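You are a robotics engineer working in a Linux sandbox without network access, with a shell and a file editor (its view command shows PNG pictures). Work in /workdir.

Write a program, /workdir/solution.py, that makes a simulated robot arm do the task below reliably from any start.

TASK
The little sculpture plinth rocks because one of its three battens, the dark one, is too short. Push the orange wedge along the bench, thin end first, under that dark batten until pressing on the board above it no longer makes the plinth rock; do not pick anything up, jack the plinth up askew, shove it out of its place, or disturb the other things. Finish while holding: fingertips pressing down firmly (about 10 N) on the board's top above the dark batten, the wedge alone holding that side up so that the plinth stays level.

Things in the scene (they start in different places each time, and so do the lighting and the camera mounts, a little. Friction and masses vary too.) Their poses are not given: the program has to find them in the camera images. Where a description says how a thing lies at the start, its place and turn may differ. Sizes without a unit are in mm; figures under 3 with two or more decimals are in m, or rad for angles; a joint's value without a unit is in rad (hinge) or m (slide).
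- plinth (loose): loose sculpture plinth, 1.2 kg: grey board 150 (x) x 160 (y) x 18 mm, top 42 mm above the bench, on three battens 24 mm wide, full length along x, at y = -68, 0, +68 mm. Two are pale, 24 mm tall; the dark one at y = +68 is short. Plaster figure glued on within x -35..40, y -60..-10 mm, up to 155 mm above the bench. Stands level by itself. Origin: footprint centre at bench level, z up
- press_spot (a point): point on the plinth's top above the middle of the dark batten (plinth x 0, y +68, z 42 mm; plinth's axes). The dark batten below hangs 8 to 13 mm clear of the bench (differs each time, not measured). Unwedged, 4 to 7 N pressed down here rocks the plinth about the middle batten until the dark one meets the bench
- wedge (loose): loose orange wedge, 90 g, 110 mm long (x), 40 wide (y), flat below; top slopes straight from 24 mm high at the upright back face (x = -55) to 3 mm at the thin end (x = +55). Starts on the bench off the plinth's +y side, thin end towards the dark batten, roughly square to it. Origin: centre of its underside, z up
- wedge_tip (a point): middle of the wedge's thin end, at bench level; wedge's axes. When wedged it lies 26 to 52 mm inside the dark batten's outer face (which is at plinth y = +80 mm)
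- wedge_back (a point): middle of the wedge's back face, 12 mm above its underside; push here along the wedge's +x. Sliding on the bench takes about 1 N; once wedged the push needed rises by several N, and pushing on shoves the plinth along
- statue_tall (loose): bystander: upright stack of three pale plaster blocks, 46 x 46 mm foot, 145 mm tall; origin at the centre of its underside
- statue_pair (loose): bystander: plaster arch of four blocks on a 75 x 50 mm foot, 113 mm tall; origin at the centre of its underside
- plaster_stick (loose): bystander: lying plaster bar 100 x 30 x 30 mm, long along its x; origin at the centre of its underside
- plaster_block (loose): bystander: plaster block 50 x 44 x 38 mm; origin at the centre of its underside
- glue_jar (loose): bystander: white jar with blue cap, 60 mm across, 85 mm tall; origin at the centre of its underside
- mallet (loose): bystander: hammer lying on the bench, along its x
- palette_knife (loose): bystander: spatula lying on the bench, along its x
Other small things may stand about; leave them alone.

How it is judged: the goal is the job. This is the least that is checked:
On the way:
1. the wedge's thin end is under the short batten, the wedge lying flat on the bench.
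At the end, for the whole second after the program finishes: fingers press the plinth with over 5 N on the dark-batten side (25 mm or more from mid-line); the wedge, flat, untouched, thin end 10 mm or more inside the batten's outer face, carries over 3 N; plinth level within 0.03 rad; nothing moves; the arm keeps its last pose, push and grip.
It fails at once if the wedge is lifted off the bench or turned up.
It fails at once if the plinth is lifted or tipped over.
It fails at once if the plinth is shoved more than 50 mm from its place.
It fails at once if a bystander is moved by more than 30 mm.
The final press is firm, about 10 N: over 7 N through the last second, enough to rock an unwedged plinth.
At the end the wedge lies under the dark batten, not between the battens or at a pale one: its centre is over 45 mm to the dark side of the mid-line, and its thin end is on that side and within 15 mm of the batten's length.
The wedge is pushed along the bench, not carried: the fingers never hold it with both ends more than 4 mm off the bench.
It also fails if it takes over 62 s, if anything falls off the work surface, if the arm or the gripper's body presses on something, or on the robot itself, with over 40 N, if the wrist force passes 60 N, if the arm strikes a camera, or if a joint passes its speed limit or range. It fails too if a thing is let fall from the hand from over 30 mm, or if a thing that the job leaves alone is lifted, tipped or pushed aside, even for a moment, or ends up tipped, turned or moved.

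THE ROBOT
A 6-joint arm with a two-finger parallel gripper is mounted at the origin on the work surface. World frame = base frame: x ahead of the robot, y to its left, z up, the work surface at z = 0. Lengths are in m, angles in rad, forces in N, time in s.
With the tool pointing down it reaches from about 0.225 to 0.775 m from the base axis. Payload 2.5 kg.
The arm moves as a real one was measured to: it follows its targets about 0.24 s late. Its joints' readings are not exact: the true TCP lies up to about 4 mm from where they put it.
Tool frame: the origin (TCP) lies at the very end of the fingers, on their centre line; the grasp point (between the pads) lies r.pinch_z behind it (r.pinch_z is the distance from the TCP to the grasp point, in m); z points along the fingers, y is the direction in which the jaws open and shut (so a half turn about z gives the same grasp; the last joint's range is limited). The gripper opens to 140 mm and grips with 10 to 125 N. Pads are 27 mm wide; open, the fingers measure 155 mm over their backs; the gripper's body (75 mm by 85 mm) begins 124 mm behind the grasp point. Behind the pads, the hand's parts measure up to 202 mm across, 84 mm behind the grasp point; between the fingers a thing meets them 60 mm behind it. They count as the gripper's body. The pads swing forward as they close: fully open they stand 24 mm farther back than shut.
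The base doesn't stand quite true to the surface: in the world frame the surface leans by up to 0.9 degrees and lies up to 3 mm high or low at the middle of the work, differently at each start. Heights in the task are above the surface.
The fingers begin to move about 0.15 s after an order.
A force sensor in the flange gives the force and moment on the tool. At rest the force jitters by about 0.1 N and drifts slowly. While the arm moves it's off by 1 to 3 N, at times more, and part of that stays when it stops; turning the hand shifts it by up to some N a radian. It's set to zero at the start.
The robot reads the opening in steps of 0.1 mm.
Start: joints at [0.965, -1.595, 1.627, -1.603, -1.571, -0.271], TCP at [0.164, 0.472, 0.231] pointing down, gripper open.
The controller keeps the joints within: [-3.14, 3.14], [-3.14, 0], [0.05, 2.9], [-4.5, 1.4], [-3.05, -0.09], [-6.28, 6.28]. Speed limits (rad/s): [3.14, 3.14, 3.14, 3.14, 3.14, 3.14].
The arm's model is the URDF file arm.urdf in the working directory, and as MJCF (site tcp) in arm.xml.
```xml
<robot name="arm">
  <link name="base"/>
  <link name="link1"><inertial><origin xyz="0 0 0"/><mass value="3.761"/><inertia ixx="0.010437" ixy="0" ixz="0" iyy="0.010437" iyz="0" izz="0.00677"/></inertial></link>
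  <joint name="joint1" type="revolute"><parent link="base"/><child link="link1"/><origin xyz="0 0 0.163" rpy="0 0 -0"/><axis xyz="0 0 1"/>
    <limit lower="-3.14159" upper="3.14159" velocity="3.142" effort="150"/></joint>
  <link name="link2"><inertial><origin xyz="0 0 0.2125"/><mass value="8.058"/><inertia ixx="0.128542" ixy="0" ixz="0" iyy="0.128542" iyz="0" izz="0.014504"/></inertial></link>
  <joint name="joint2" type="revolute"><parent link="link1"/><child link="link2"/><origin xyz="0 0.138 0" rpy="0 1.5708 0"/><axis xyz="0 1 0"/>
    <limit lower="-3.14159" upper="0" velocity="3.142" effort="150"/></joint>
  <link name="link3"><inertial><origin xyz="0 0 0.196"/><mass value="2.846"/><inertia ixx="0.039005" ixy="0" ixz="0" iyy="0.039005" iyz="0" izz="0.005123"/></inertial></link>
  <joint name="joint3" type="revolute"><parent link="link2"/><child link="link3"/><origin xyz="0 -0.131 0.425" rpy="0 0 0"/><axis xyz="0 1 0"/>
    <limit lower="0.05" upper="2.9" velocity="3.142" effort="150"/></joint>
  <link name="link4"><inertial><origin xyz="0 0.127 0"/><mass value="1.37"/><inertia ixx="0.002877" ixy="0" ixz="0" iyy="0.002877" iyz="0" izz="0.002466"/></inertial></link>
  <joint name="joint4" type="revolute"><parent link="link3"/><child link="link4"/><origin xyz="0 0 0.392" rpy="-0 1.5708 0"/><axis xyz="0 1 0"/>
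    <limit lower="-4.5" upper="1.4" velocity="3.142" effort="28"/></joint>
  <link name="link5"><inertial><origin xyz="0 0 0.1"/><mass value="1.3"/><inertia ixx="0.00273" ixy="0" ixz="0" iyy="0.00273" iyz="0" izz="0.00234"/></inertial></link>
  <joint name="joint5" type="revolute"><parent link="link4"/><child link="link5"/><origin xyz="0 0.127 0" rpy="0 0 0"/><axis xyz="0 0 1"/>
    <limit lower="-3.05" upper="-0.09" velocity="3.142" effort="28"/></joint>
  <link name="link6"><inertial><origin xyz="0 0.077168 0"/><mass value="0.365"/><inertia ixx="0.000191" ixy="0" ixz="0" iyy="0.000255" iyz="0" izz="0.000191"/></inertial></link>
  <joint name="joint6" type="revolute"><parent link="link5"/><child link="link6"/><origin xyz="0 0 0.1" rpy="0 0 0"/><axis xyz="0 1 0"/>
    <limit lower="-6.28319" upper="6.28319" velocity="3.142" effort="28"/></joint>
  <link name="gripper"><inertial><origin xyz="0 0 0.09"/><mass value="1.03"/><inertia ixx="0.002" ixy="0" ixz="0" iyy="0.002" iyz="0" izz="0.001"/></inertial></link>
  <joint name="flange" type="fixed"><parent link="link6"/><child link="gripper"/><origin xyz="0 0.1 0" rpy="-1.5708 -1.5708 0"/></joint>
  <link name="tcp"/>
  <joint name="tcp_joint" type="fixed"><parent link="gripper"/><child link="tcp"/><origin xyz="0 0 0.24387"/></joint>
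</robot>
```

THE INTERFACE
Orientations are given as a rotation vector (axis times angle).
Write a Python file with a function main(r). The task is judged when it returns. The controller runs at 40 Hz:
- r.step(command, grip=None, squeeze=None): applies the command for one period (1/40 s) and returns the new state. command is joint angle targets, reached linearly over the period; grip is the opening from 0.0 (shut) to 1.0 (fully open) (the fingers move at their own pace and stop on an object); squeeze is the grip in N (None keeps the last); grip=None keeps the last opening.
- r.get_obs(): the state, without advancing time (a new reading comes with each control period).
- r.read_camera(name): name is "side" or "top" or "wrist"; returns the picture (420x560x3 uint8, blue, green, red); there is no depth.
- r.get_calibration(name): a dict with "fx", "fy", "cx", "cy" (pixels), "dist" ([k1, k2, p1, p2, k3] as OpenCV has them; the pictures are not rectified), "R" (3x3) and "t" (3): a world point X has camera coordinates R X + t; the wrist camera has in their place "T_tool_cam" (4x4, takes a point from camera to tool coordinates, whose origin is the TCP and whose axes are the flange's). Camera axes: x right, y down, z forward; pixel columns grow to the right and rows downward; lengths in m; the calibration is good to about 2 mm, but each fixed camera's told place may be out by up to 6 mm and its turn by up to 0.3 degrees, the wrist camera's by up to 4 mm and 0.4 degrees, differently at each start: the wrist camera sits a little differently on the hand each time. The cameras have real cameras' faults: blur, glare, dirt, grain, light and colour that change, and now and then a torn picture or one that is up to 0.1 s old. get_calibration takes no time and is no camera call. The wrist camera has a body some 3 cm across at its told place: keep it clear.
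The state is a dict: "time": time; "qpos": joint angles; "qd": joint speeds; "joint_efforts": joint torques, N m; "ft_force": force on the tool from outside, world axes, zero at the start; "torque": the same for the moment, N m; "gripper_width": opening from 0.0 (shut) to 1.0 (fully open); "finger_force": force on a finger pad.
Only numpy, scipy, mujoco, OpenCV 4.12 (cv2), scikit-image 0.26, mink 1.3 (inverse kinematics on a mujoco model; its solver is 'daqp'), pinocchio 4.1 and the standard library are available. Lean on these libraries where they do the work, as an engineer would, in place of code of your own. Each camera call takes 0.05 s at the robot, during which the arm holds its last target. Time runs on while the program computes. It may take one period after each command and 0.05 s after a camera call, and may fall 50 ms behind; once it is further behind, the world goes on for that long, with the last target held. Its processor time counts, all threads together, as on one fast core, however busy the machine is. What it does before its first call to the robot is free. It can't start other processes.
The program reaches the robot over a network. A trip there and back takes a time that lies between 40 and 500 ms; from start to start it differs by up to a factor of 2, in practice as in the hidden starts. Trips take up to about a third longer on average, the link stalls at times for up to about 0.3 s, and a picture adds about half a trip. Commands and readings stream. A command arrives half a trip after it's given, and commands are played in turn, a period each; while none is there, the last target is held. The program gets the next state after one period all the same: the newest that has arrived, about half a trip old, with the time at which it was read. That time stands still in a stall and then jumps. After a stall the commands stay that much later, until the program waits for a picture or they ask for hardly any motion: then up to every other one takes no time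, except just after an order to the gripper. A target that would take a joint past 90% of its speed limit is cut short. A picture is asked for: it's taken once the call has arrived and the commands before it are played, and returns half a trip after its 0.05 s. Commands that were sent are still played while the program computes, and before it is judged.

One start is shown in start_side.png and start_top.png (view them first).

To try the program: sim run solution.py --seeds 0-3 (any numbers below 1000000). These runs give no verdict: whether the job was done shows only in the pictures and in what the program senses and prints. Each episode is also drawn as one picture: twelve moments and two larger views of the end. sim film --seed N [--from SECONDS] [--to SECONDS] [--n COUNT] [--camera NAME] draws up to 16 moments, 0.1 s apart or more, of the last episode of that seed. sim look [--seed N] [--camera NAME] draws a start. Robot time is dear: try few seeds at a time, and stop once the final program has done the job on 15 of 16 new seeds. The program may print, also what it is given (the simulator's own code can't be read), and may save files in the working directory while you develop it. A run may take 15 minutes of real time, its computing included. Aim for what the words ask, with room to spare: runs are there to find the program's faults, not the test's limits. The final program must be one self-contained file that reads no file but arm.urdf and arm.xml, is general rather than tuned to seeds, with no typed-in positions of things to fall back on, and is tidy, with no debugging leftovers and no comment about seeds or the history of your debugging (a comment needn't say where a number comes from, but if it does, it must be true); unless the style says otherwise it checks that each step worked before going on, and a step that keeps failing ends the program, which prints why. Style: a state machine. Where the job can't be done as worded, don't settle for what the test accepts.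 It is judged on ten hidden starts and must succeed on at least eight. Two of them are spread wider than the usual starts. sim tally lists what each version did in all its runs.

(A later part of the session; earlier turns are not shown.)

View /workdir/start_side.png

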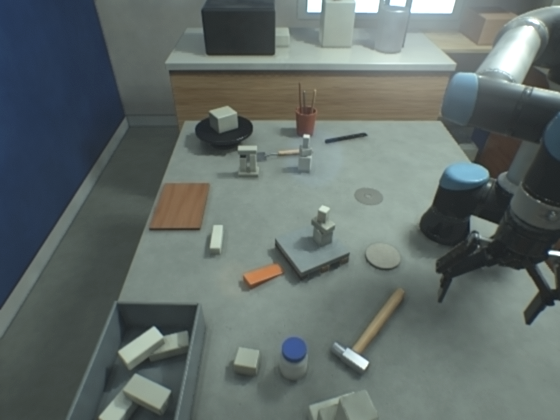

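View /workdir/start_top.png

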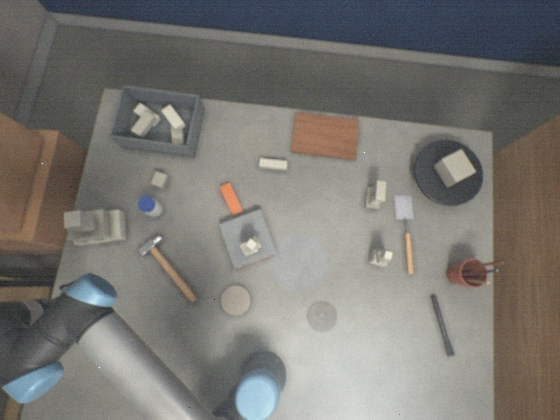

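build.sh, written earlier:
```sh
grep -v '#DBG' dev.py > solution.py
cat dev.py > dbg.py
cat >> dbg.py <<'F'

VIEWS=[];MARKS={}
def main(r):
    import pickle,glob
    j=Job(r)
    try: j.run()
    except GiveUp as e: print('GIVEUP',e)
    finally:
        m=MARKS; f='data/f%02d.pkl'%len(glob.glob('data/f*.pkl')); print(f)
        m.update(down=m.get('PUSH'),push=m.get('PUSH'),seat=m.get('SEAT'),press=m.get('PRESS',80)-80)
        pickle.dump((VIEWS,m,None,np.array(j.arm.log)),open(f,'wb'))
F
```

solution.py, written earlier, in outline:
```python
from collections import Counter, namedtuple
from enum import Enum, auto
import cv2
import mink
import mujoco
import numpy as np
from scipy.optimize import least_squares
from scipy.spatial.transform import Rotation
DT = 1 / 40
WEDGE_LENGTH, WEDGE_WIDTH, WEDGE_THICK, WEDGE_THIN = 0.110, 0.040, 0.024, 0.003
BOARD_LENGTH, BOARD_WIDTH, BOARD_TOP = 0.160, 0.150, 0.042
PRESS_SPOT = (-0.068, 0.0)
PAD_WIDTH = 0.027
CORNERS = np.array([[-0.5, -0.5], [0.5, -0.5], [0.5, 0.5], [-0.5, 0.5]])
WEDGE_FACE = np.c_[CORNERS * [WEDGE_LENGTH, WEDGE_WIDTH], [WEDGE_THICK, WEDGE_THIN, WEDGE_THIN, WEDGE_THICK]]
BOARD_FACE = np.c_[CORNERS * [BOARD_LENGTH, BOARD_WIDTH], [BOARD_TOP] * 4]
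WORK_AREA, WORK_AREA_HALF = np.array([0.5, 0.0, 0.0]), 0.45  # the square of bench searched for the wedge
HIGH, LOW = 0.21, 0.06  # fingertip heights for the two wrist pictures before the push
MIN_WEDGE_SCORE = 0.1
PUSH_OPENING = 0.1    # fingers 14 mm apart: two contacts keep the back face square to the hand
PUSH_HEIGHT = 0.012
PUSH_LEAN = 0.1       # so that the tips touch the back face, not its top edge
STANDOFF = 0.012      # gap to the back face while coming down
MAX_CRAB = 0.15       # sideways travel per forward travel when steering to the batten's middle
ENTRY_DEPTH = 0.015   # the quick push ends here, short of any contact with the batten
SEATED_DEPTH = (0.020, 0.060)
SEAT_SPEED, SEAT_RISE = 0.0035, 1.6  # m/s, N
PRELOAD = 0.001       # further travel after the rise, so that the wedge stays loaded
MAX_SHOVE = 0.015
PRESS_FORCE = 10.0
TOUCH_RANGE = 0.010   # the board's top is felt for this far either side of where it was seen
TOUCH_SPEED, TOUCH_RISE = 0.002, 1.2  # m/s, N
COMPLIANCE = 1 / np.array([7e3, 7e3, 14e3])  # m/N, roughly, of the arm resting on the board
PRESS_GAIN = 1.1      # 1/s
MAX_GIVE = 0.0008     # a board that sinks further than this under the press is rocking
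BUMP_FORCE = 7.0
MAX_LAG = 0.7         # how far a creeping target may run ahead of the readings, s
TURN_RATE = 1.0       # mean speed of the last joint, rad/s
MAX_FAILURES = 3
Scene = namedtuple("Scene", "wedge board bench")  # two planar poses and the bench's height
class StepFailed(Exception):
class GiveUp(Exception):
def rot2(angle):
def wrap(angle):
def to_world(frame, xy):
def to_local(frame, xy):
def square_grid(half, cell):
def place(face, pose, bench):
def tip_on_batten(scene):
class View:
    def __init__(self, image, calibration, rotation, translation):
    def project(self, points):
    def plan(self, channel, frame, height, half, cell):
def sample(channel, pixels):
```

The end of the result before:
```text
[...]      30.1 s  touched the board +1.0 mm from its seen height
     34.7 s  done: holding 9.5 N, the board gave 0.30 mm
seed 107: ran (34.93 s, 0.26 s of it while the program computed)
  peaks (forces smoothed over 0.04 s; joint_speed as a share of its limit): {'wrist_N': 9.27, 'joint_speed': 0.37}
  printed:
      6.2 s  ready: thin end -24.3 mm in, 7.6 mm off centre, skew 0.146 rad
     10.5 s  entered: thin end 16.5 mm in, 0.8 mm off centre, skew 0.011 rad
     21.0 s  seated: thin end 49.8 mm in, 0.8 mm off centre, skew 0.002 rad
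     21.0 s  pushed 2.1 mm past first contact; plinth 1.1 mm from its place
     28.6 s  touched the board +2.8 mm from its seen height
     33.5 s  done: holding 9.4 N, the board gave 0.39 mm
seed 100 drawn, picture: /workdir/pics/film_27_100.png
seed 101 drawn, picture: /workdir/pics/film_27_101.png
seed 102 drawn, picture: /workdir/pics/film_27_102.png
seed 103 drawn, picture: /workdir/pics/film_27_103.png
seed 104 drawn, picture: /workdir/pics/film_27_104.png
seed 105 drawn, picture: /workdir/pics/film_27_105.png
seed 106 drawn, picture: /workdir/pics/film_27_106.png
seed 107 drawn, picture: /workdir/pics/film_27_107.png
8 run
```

```bash
cd /workdir; sim run solution.py --seeds 108-115; python3 -c "
import cv2,glob,numpy as np
im=[cv2.imread(glob.glob(f'pics/film_*_{s}.png')[0]) for s in range(100,116)]
for k in (0,1):
    t=[np.hstack([cv2.resize(i[:225,:300],(320,240)),cv2.resize(i[450:675,900:],(320,240)),cv2.resize(i[675:,:600],(320,240))]) for i in im[8*k:8*k+8]]
    cv2.imwrite(f'm{k}.png',np.vstack([np.hstack(t[j:j+2]) for j in range(0,8,2)]))
"; sim tally
```

View /workdir/m0.png

View /workdir/m1.png

```text
seed 108: ran (34.46 s, 0.26 s of it while the program computed)
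  peaks (forces smoothed over 0.04 s; joint_speed as a share of its limit): {'wrist_N': 9.47, 'joint_speed': 0.49}
  printed:
      6.3 s  ready: thin end -24.3 mm in, -8.7 mm off centre, skew 0.120 rad
     10.8 s  entered: thin end 13.4 mm in, -8.4 mm off centre, skew 0.000 rad
     20.4 s  seated: thin end 43.0 mm in, -8.2 mm off centre, skew -0.006 rad
     20.4 s  pushed 2.6 mm past first contact; plinth 0.7 mm from its place
     27.3 s  touched the board +3.9 mm from its seen height
     33.0 s  done: holding 9.4 N, the board gave 0.31 mm
seed 109: ran (33.41 s, 0.23 s of it while the program computed)
  peaks (forces smoothed over 0.04 s; joint_speed as a share of its limit): {'wrist_N': 9.31, 'joint_speed': 0.47}
  printed:
      6.3 s  ready: thin end -29.5 mm in, 6.1 mm off centre, skew -0.003 rad
     11.1 s  entered: thin end 16.1 mm in, 1.9 mm off centre, skew 0.018 rad
     18.7 s  seated: thin end 40.9 mm in, -0.8 mm off centre, skew -0.000 rad
     18.7 s  pushed 2.3 mm past first contact; plinth 1.1 mm from its place
     26.5 s  touched the board +2.4 mm from its seen height
     32.0 s  done: holding 9.3 N, the board gave 0.40 mm
seed 110: ran (40.13 s, 0.23 s of it while the program computed)
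  peaks (forces smoothed over 0.04 s; joint_speed as a share of its limit): {'wrist_N': 9.4, 'joint_speed': 0.44}
  printed:
      6.5 s  ready: thin end -59.5 mm in, -12.3 mm off centre, skew 0.055 rad
     12.3 s  entered: thin end 13.1 mm in, -3.6 mm off centre, skew -0.003 rad
     24.3 s  seated: thin end 51.7 mm in, -3.3 mm off centre, skew -0.008 rad
     24.3 s  pushed 2.0 mm past first contact; plinth 0.5 mm from its place
     32.6 s  touched the board +0.8 mm from its seen height
     38.7 s  done: holding 9.3 N, the board gave 0.33 mm
seed 111: ran (36.98 s, 0.29 s of it while the program computed)
  peaks (forces smoothed over 0.04 s; joint_speed as a share of its limit): {'wrist_N': 10.05, 'joint_speed': 0.59}
  printed:
      7.2 s  ready: thin end -25.6 mm in, 23.9 mm off centre, skew 0.142 rad
     11.8 s  entered: thin end 14.8 mm in, 15.2 mm off centre, skew 0.023 rad
     22.8 s  seated: thin end 47.8 mm in, 13.4 mm off centre, skew 0.008 rad
     22.8 s  pushed 2.8 mm past first contact; plinth 0.8 mm from its place
     31.1 s  touched the board +1.3 mm from its seen height
     35.5 s  done: holding 9.5 N, the board gave 0.25 mm
seed 112: ran (37.07 s, 0.26 s of it while the program computed)
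  peaks (forces smoothed over 0.04 s; joint_speed as a share of its limit): {'wrist_N': 10.64, 'joint_speed': 0.58}
  printed:
      7.3 s  ready: thin end -42.0 mm in, -29.0 mm off centre, skew -0.068 rad
     12.3 s  entered: thin end 19.7 mm in, -18.8 mm off centre, skew 0.005 rad
     22.7 s  seated: thin end 52.6 mm in, -18.8 mm off centre, skew 0.001 rad
     22.7 s  pushed 2.9 mm past first contact; plinth 3.9 mm from its place
     31.3 s  touched the board +0.3 mm from its seen height
     35.7 s  done: holding 9.4 N, the board gave 0.25 mm
seed 113: ran (38.28 s, 0.23 s of it while the program computed)
  peaks (forces smoothed over 0.04 s; joint_speed as a share of its limit): {'wrist_N': 13.7, 'joint_speed': 0.62}
  printed:
      7.3 s  ready: thin end -65.3 mm in, -7.5 mm off centre, skew -0.105 rad
     13.6 s  entered: thin end 18.9 mm in, -1.6 mm off centre, skew -0.000 rad
     24.8 s  seated: thin end 52.2 mm in, -1.5 mm off centre, skew 0.000 rad
     24.8 s  pushed 2.7 mm past first contact; plinth 2.9 mm from its place
     33.2 s  touched the board +0.8 mm from its seen height
     36.8 s  done: holding 10.2 N, the board gave 0.17 mm
seed 114: stopped at 7.72 s: the arm or the gripper's body pressed on something with over 40 N (gripper body on statue_pair_c3) (7.72 s, 0.31 s of it while the program computed)
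  peaks (forces smoothed over 0.04 s; joint_speed as a share of its limit): {'wrist_N': 57.22, 'joint_speed': 0.61}
  printed:
      7.0 s  ready: thin end -49.2 mm in, 7.1 mm off centre, skew 0.001 rad
seed 115: ran (34.53 s, 0.31 s of it while the program computed)
  peaks (forces smoothed over 0.04 s; joint_speed as a share of its limit): {'wrist_N': 9.5, 'joint_speed': 0.46}
  printed:
      6.9 s  ready: thin end -25.5 mm in, -31.7 mm off centre, skew -0.023 rad
     11.4 s  entered: thin end 18.6 mm in, -25.4 mm off centre, skew -0.002 rad
     21.1 s  seated: thin end 48.2 mm in, -25.4 mm off centre, skew -0.000 rad
     21.1 s  pushed 2.2 mm past first contact; plinth 0.4 mm from its place
     28.0 s  touched the board +4.4 mm from its seen height
     33.1 s  done: holding 9.4 N, the board gave 0.25 mm
seed 108 drawn, picture: /workdir/pics/film_35_108.png
seed 109 drawn, picture: /workdir/pics/film_35_109.png
seed 110 drawn, picture: /workdir/pics/film_35_110.png
seed 111 drawn, picture: /workdir/pics/film_35_111.png
seed 112 drawn, picture: /workdir/pics/film_35_112.png
seed 113 drawn, picture: /workdir/pics/film_35_113.png
seed 114 drawn, picture: /workdir/pics/film_35_114.png
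seed 115 drawn, picture: /workdir/pics/film_35_115.png
8 run
version 1, probe.py: 1 runs, on seeds 0; peak wrist force 0 N, highest fall 0 mm, largest shift of a thing to be left alone 0 mm
version 2, collect.py: 6 runs, on seeds 6-11; peak wrist force 2 N, highest fall 0 mm, largest shift of a thing to be left alone 0 mm
version 3, exp.py: 3 runs, on seeds 6-8; peak wrist force 5 N, highest fall 0 mm, largest shift of a thing to be left alone 4 mm
version 4, exp.py: 3 runs, on seeds 9-11; peak wrist force 14 N, highest fall 0 mm, largest shift of a thing to be left alone 2 mm
version 5, dbg.py: 4 runs, on seeds 0-3; peak wrist force 12 N, highest fall 0 mm, largest shift of a thing to be left alone 1 mm
version 6, inj1.py: 1 runs, on seeds 3; peak wrist force 10 N, highest fall 0 mm, largest shift of a thing to be left alone 1 mm
version 7, inj2.py: 1 runs, on seeds 5; peak wrist force 9 N, highest fall 0 mm, largest shift of a thing to be left alone 1 mm
version 8, solution.py as it stands: 16 runs, on seeds 100-115; peak wrist force 57 N, highest fall 0 mm, largest shift of a thing to be left alone 4 mm
```

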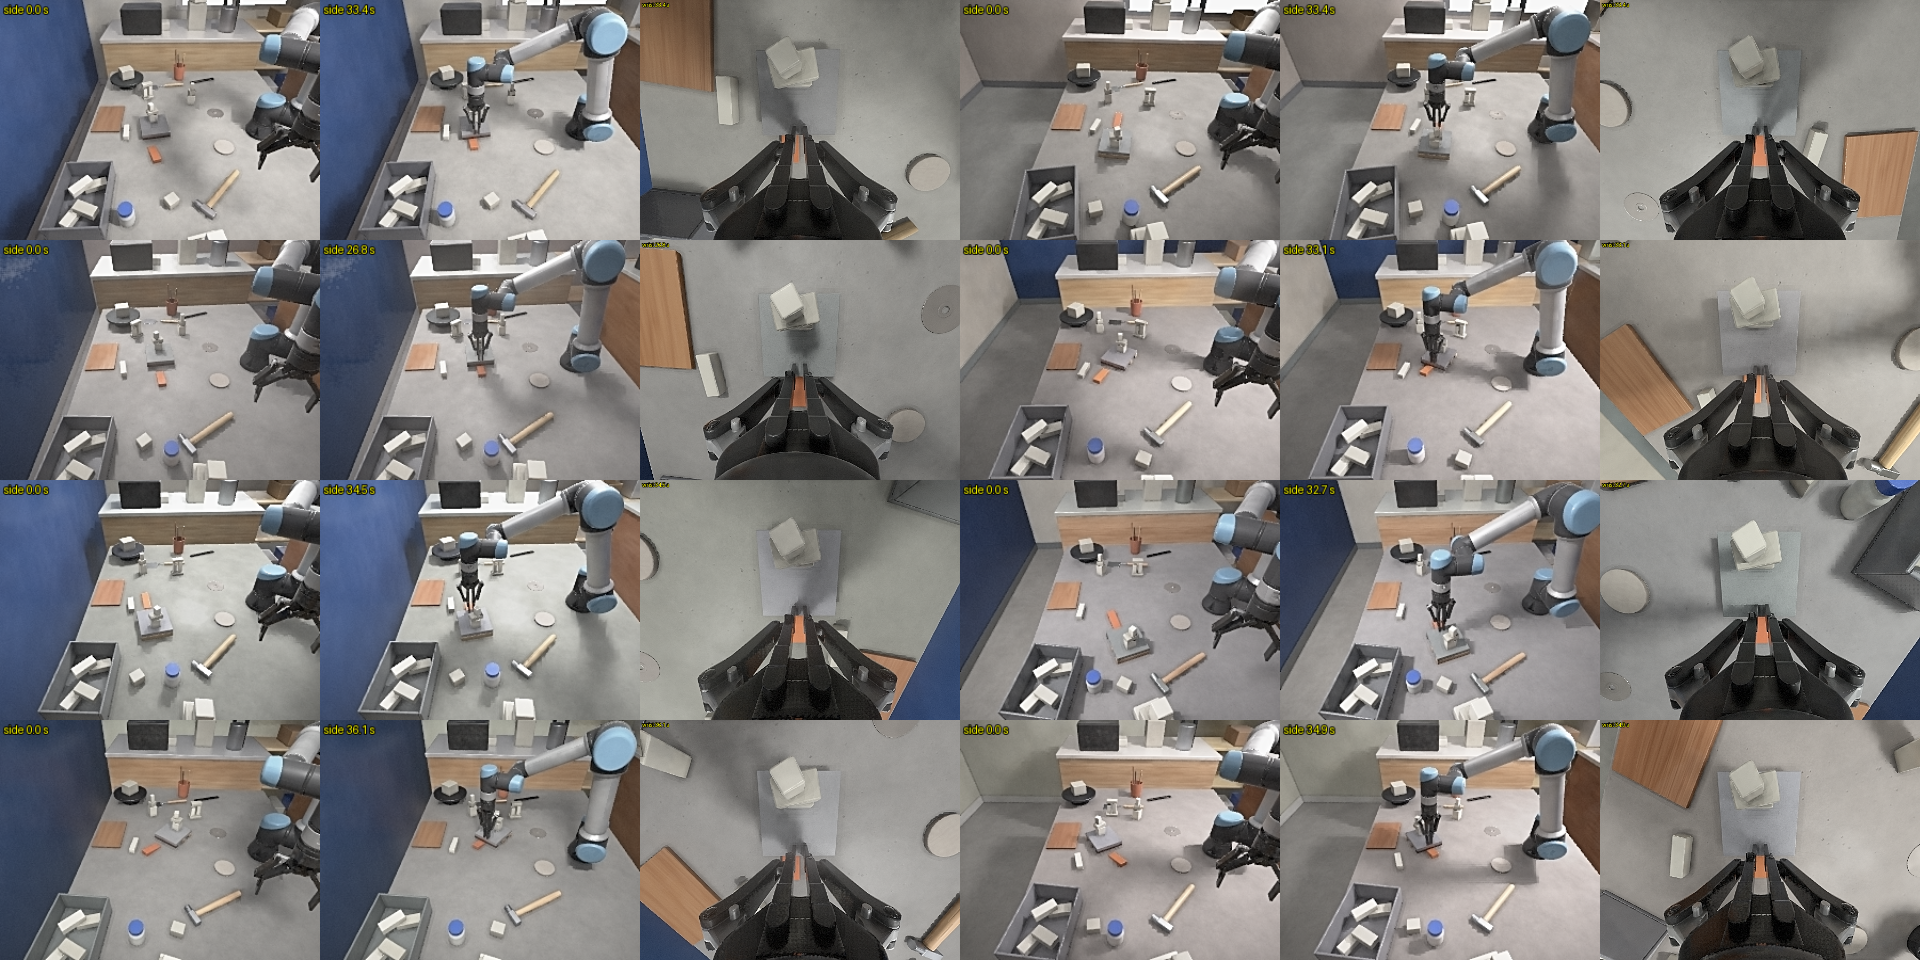

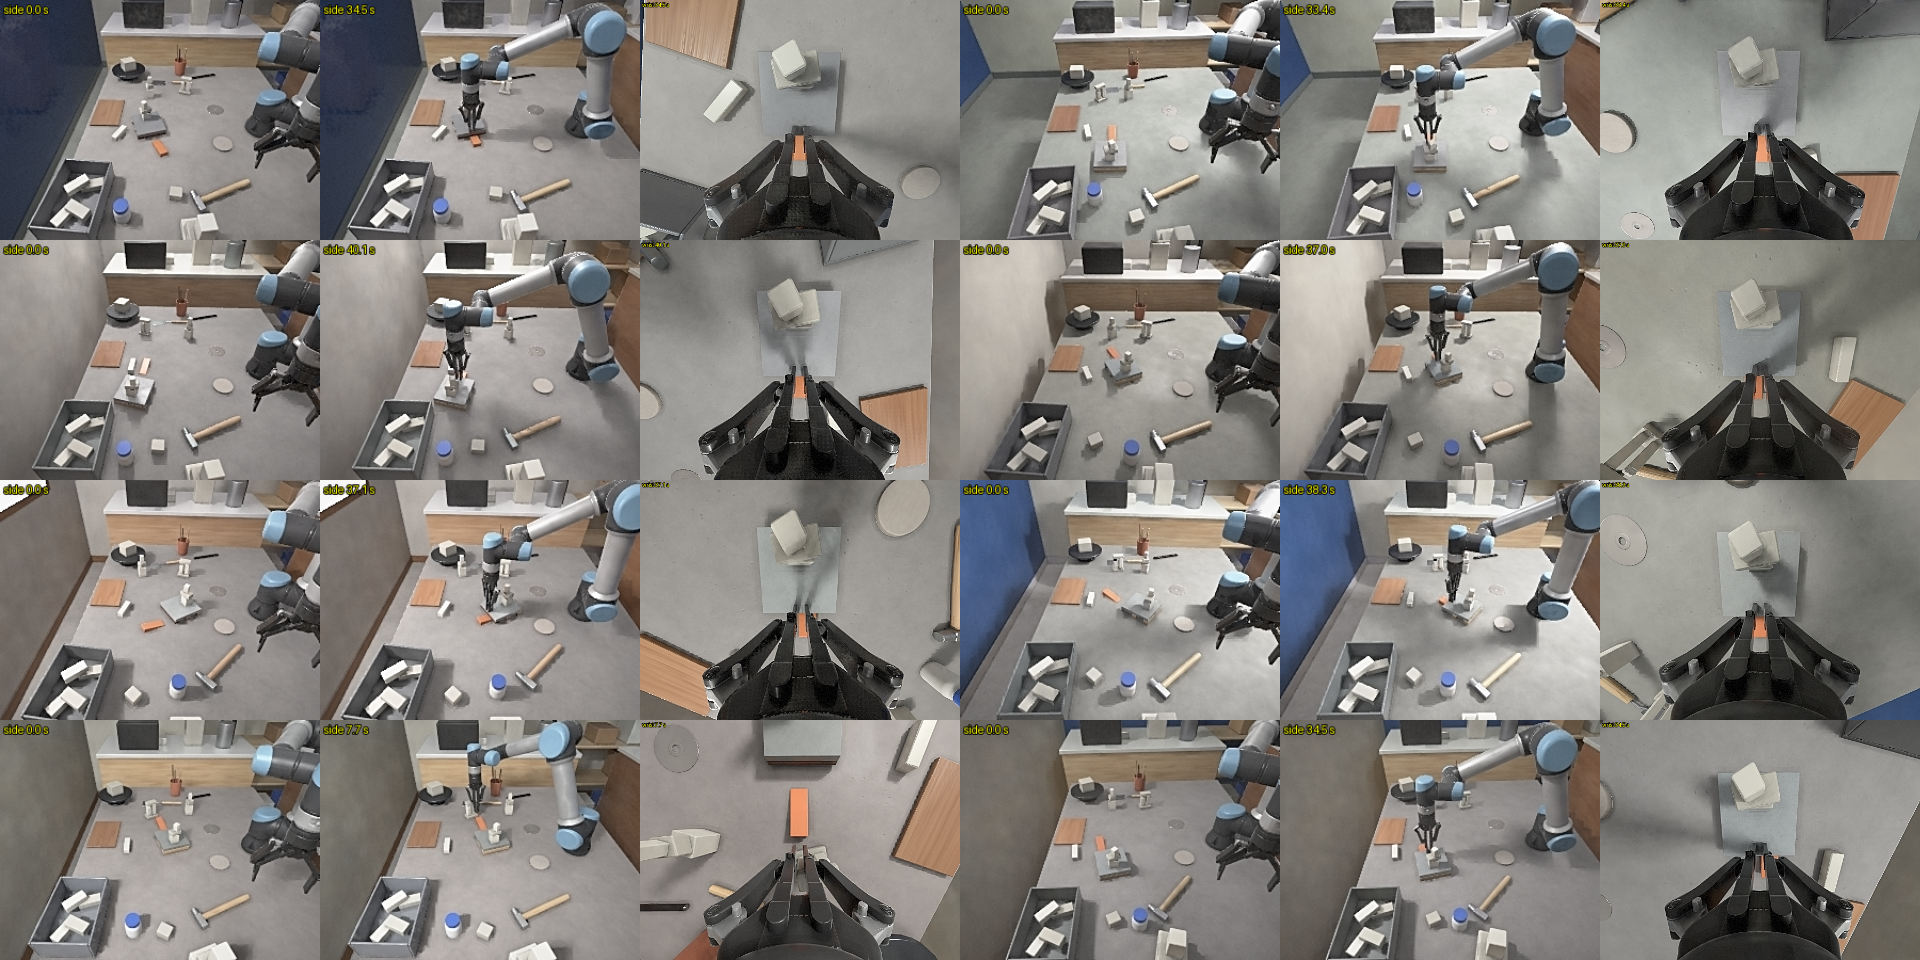

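```bash
cd /workdir; sim film --seed 114 --from 3.5 --to 7.7 --n 6 --camera wrist; sim look --seed 114 --camera top; cp $(ls -t pics/film* | head -1) a.png; cp $(ls -t pics/look* | head -1) b.png
```

View /workdir/a.png

View /workdir/b.png

```text
picture: /workdir/pics/part_0_114.png
picture: /workdir/pics/look_21.png
```

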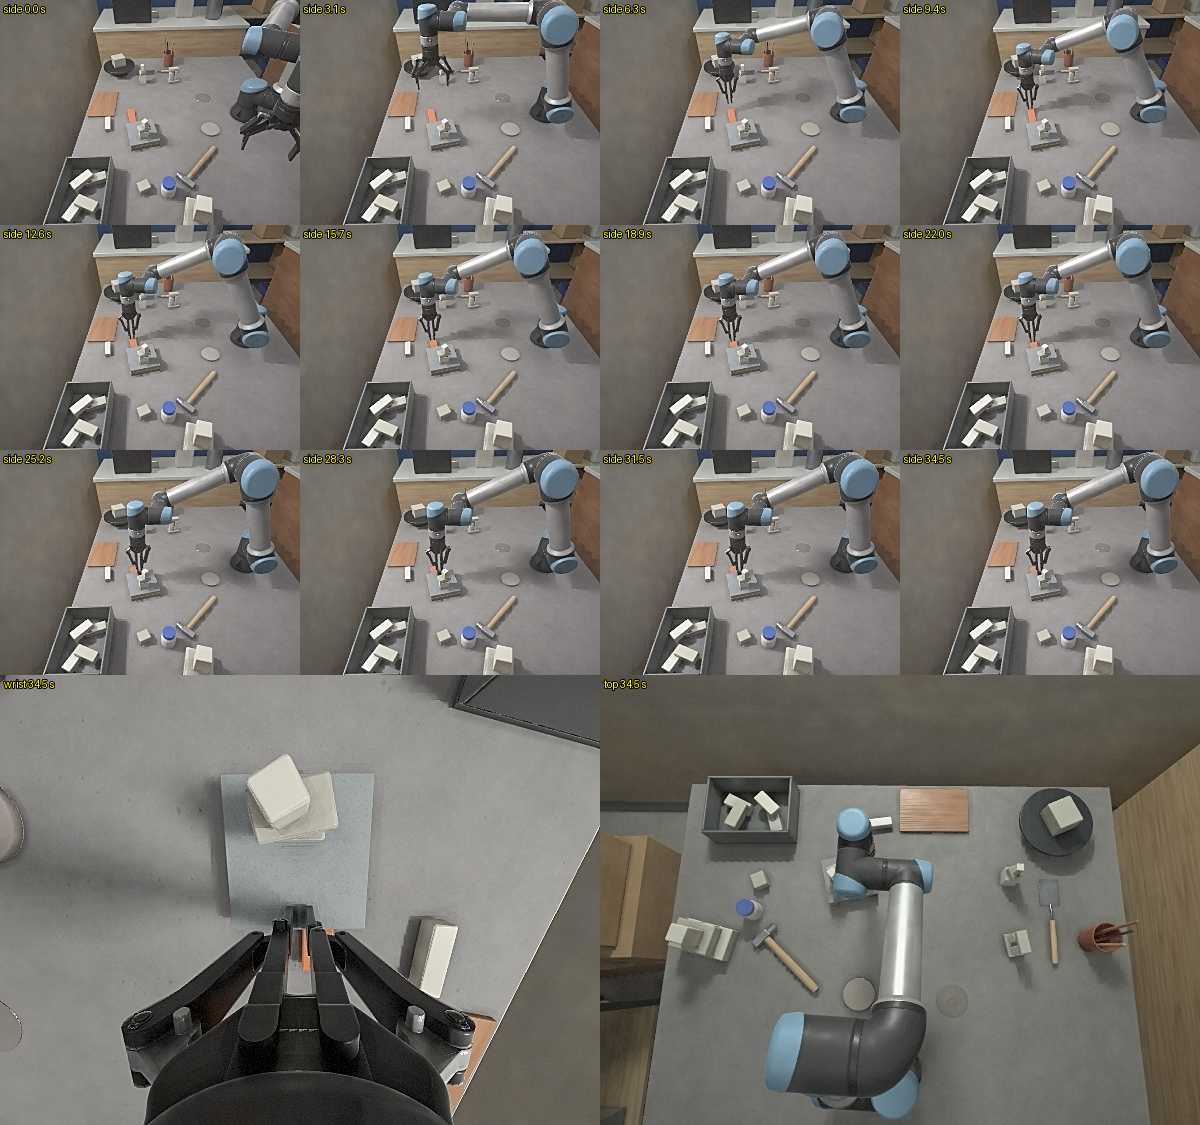

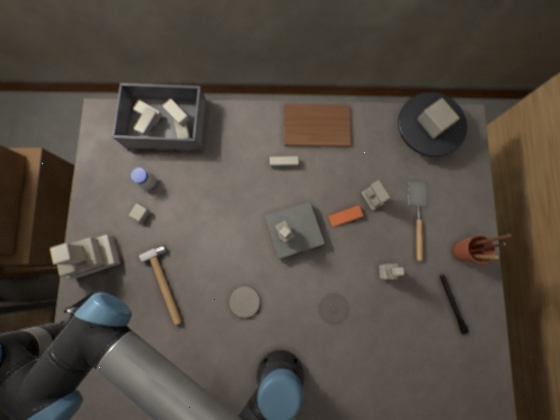

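View /workdir/pics/part_0_114.png

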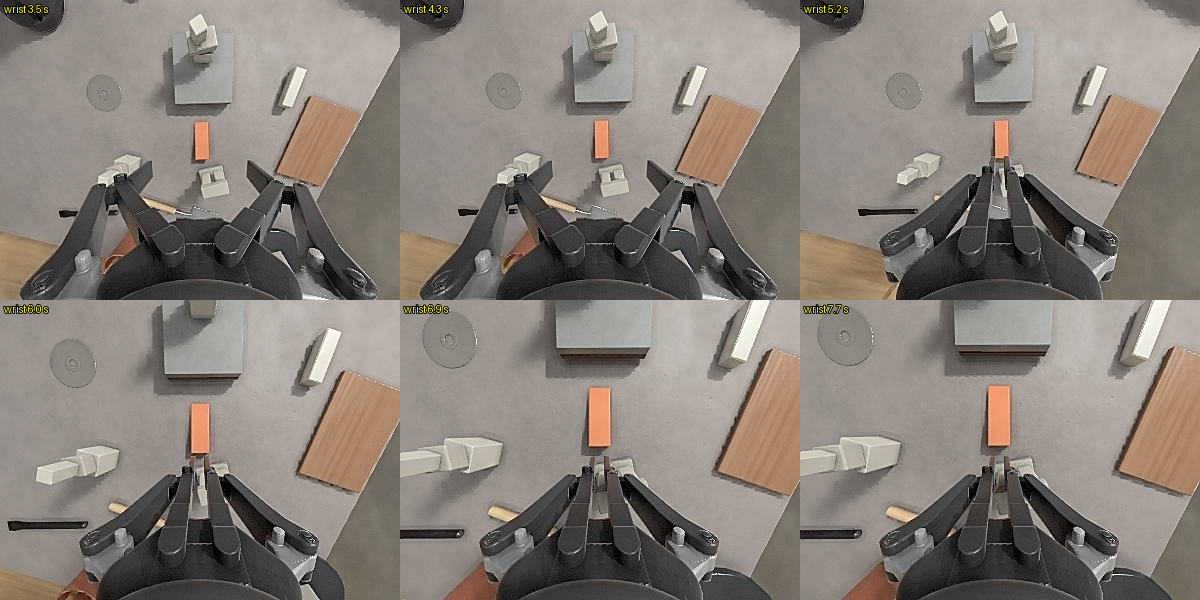

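```bash
cd /workdir; mkdir -p looks; for s in $(seq 200 279); do p=$(sim look --seed $s --camera top | awk '{print $2}'); mv $p looks/$s.png; done; python3 -c "
import cv2,numpy as np
t=[]
for s in range(200,280):
    a=cv2.imread(f'looks/{s}.png')[120:320,170:420].copy(); a=cv2.convertScaleAbs(a,alpha=135/a.mean()); cv2.putText(a,str(s),(2,195),0,.5,(0,255,255)); t.append(a)
for k in (0,1): cv2.imwrite(f'm{k}.png',np.vstack([np.hstack(t[40*k+j:40*k+j+8]) for j in range(0,40,8)]))
"
```

View /workdir/m0.png

View /workdir/m1.png

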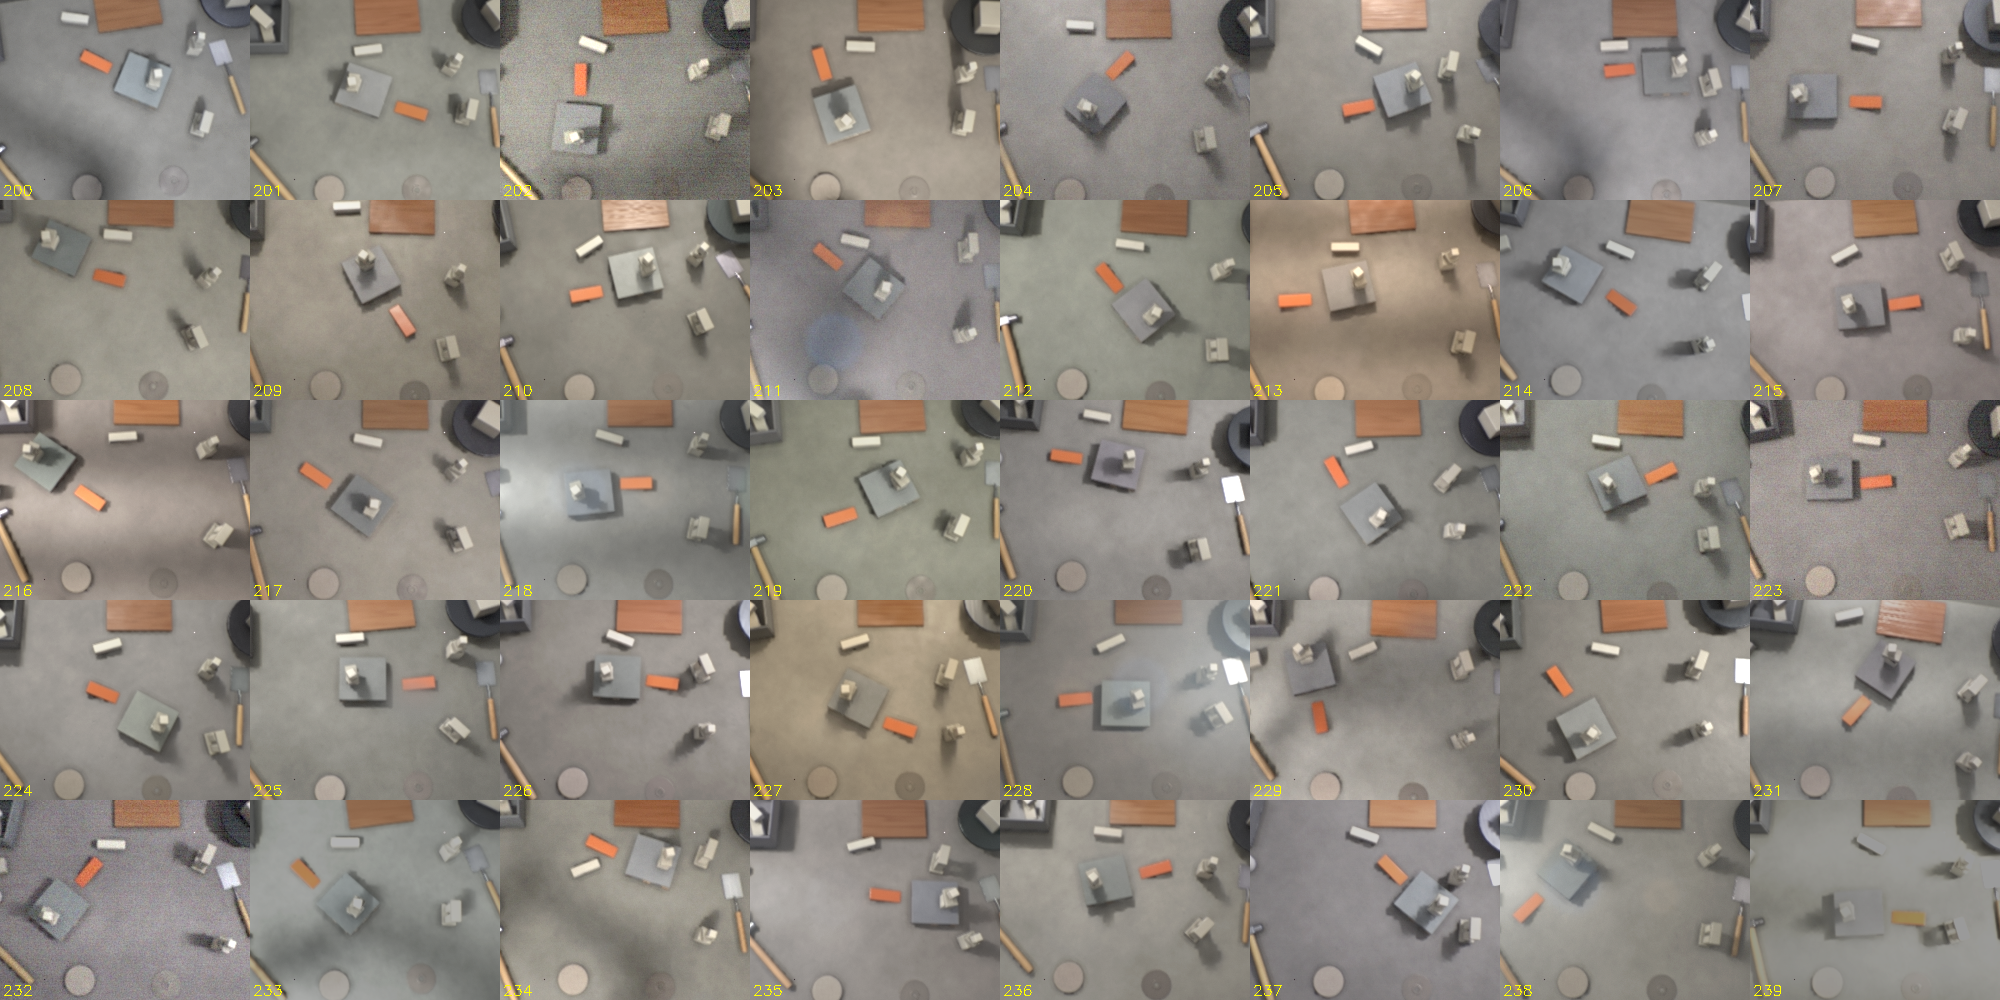

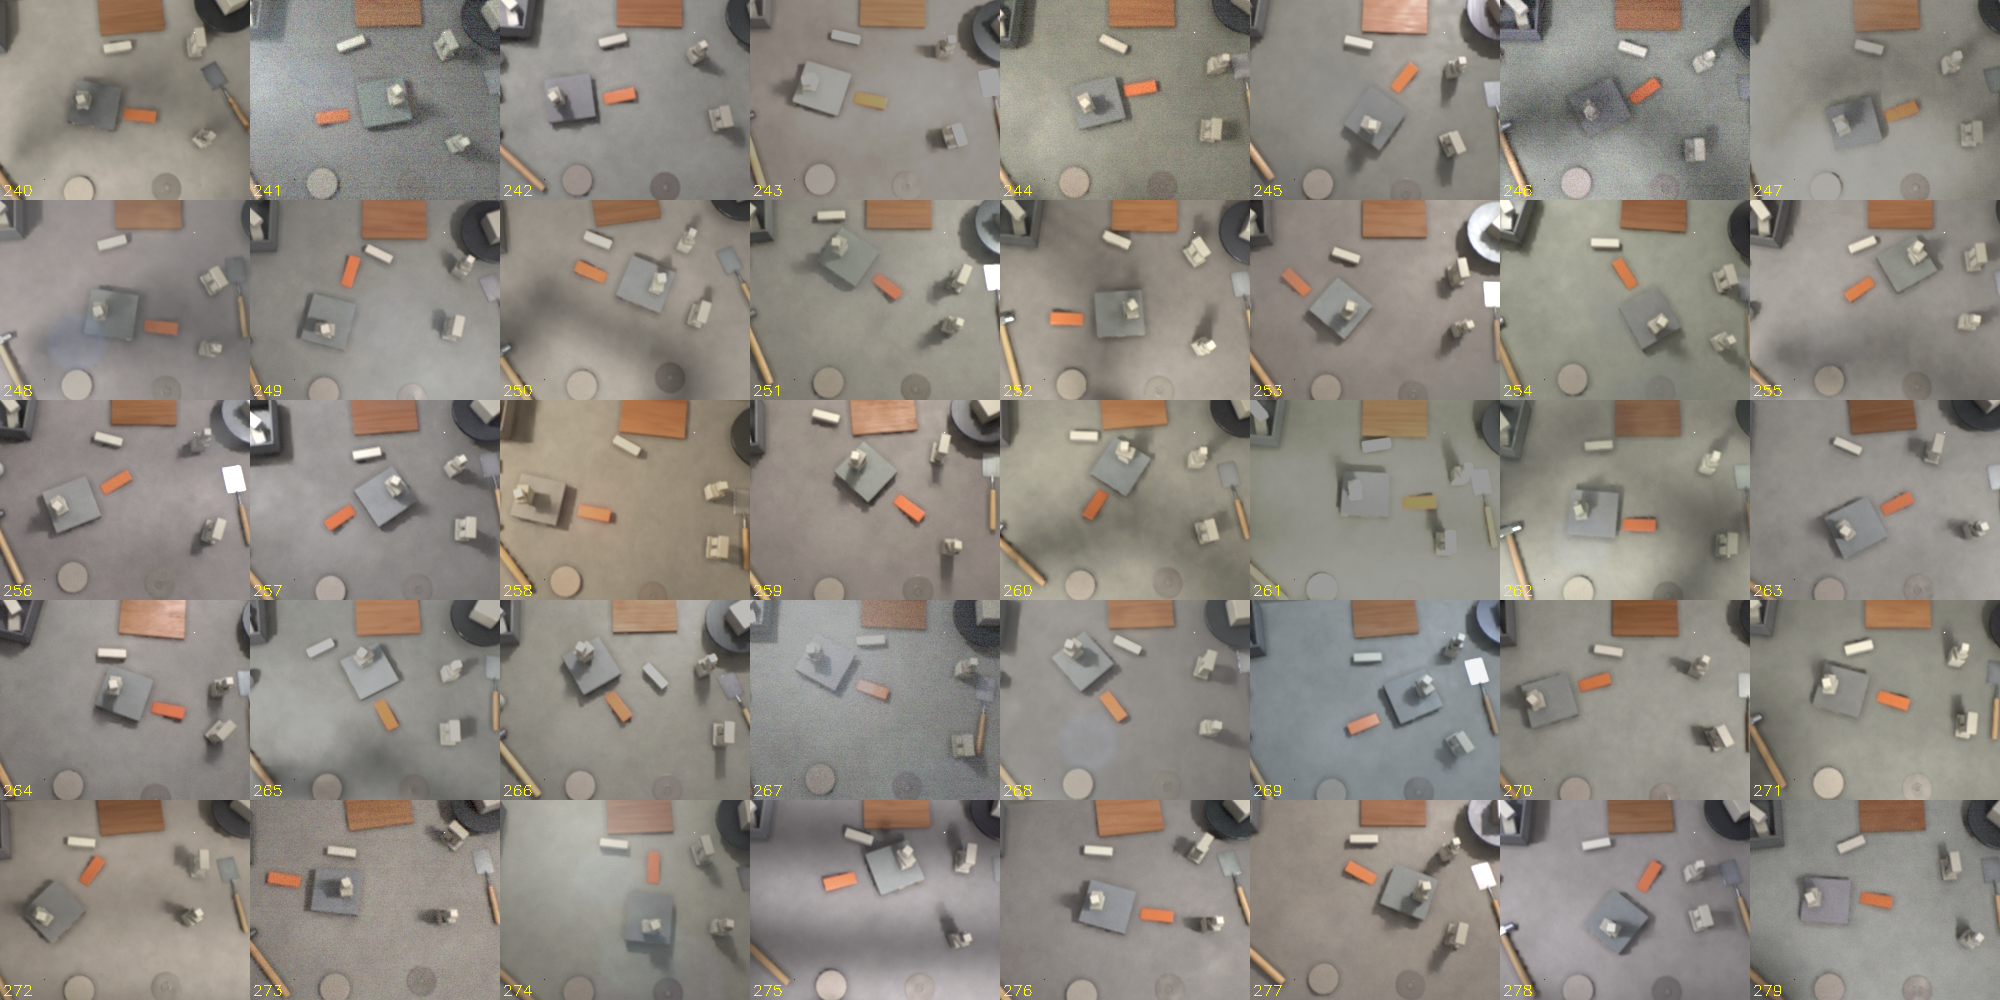

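```bash
cd /workdir; cat > t3.py <<'E'
import pickle
from solution import *
c=pickle.load(open('data/probe.pkl','rb'))['top'][0]; t=[]
for s in range(200,280):
    a=cv2.imread(f'looks/{s}.png'); v=View(a,c,c['R'],c['t'])
    try:
        w=search_wedge([v],WORK_AREA,WORK_AREA_HALF,0.005,np.radians(np.arange(0,180,6)))
        cv2.polylines(a,[v.project(place(WEDGE_FACE*[1.25,1.7,1],w,0)).round().astype(np.int32)],True,(0,255,0))
    except StepFailed as e: print(s,e)
    t.append(a[140:290,190:390])
cv2.imwrite('m.png',np.vstack([np.hstack(t[j:j+10]) for j in range(0,80,10)]))
E
python3 t3.py; mkdir -p scratch; mv arm_part.py vision_part.py exp_part.py exp.py base.py collect.py probe.py t?.py inj?.py dbg.py dev.py build.sh plot.py a.png b.png m0.png m1.png looks data scratch/; sim tally | tail -1; ls
```

View /workdir/m.png

```text
version 8, solution.py as it stands: 16 runs, on seeds 100-115; peak wrist force 57 N, highest fall 0 mm, largest shift of a thing to be left alone 4 mm
arm.urdf
arm.xml
m.png
pics
scratch
solution.py
start_side.png
start_top.png
```

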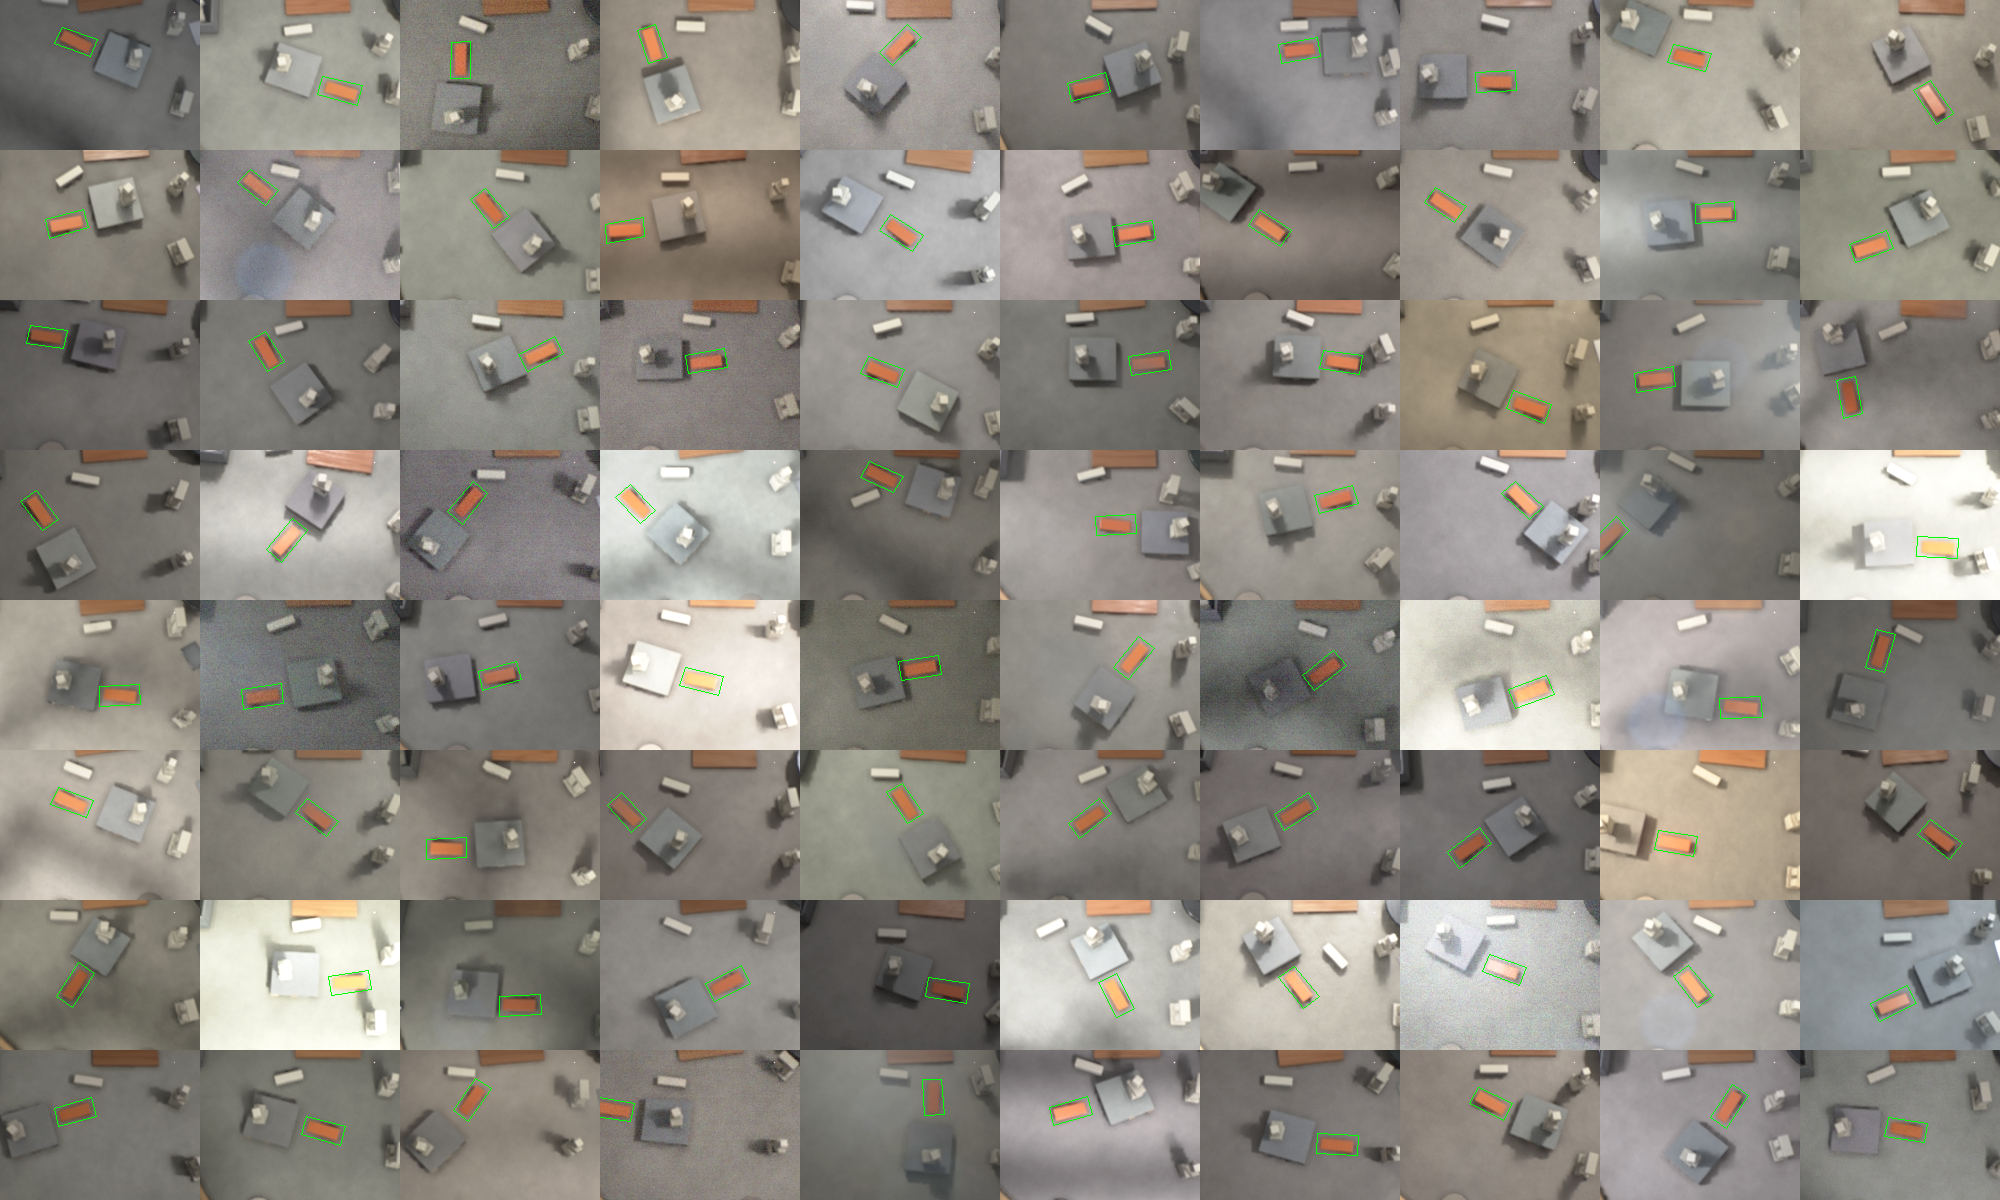

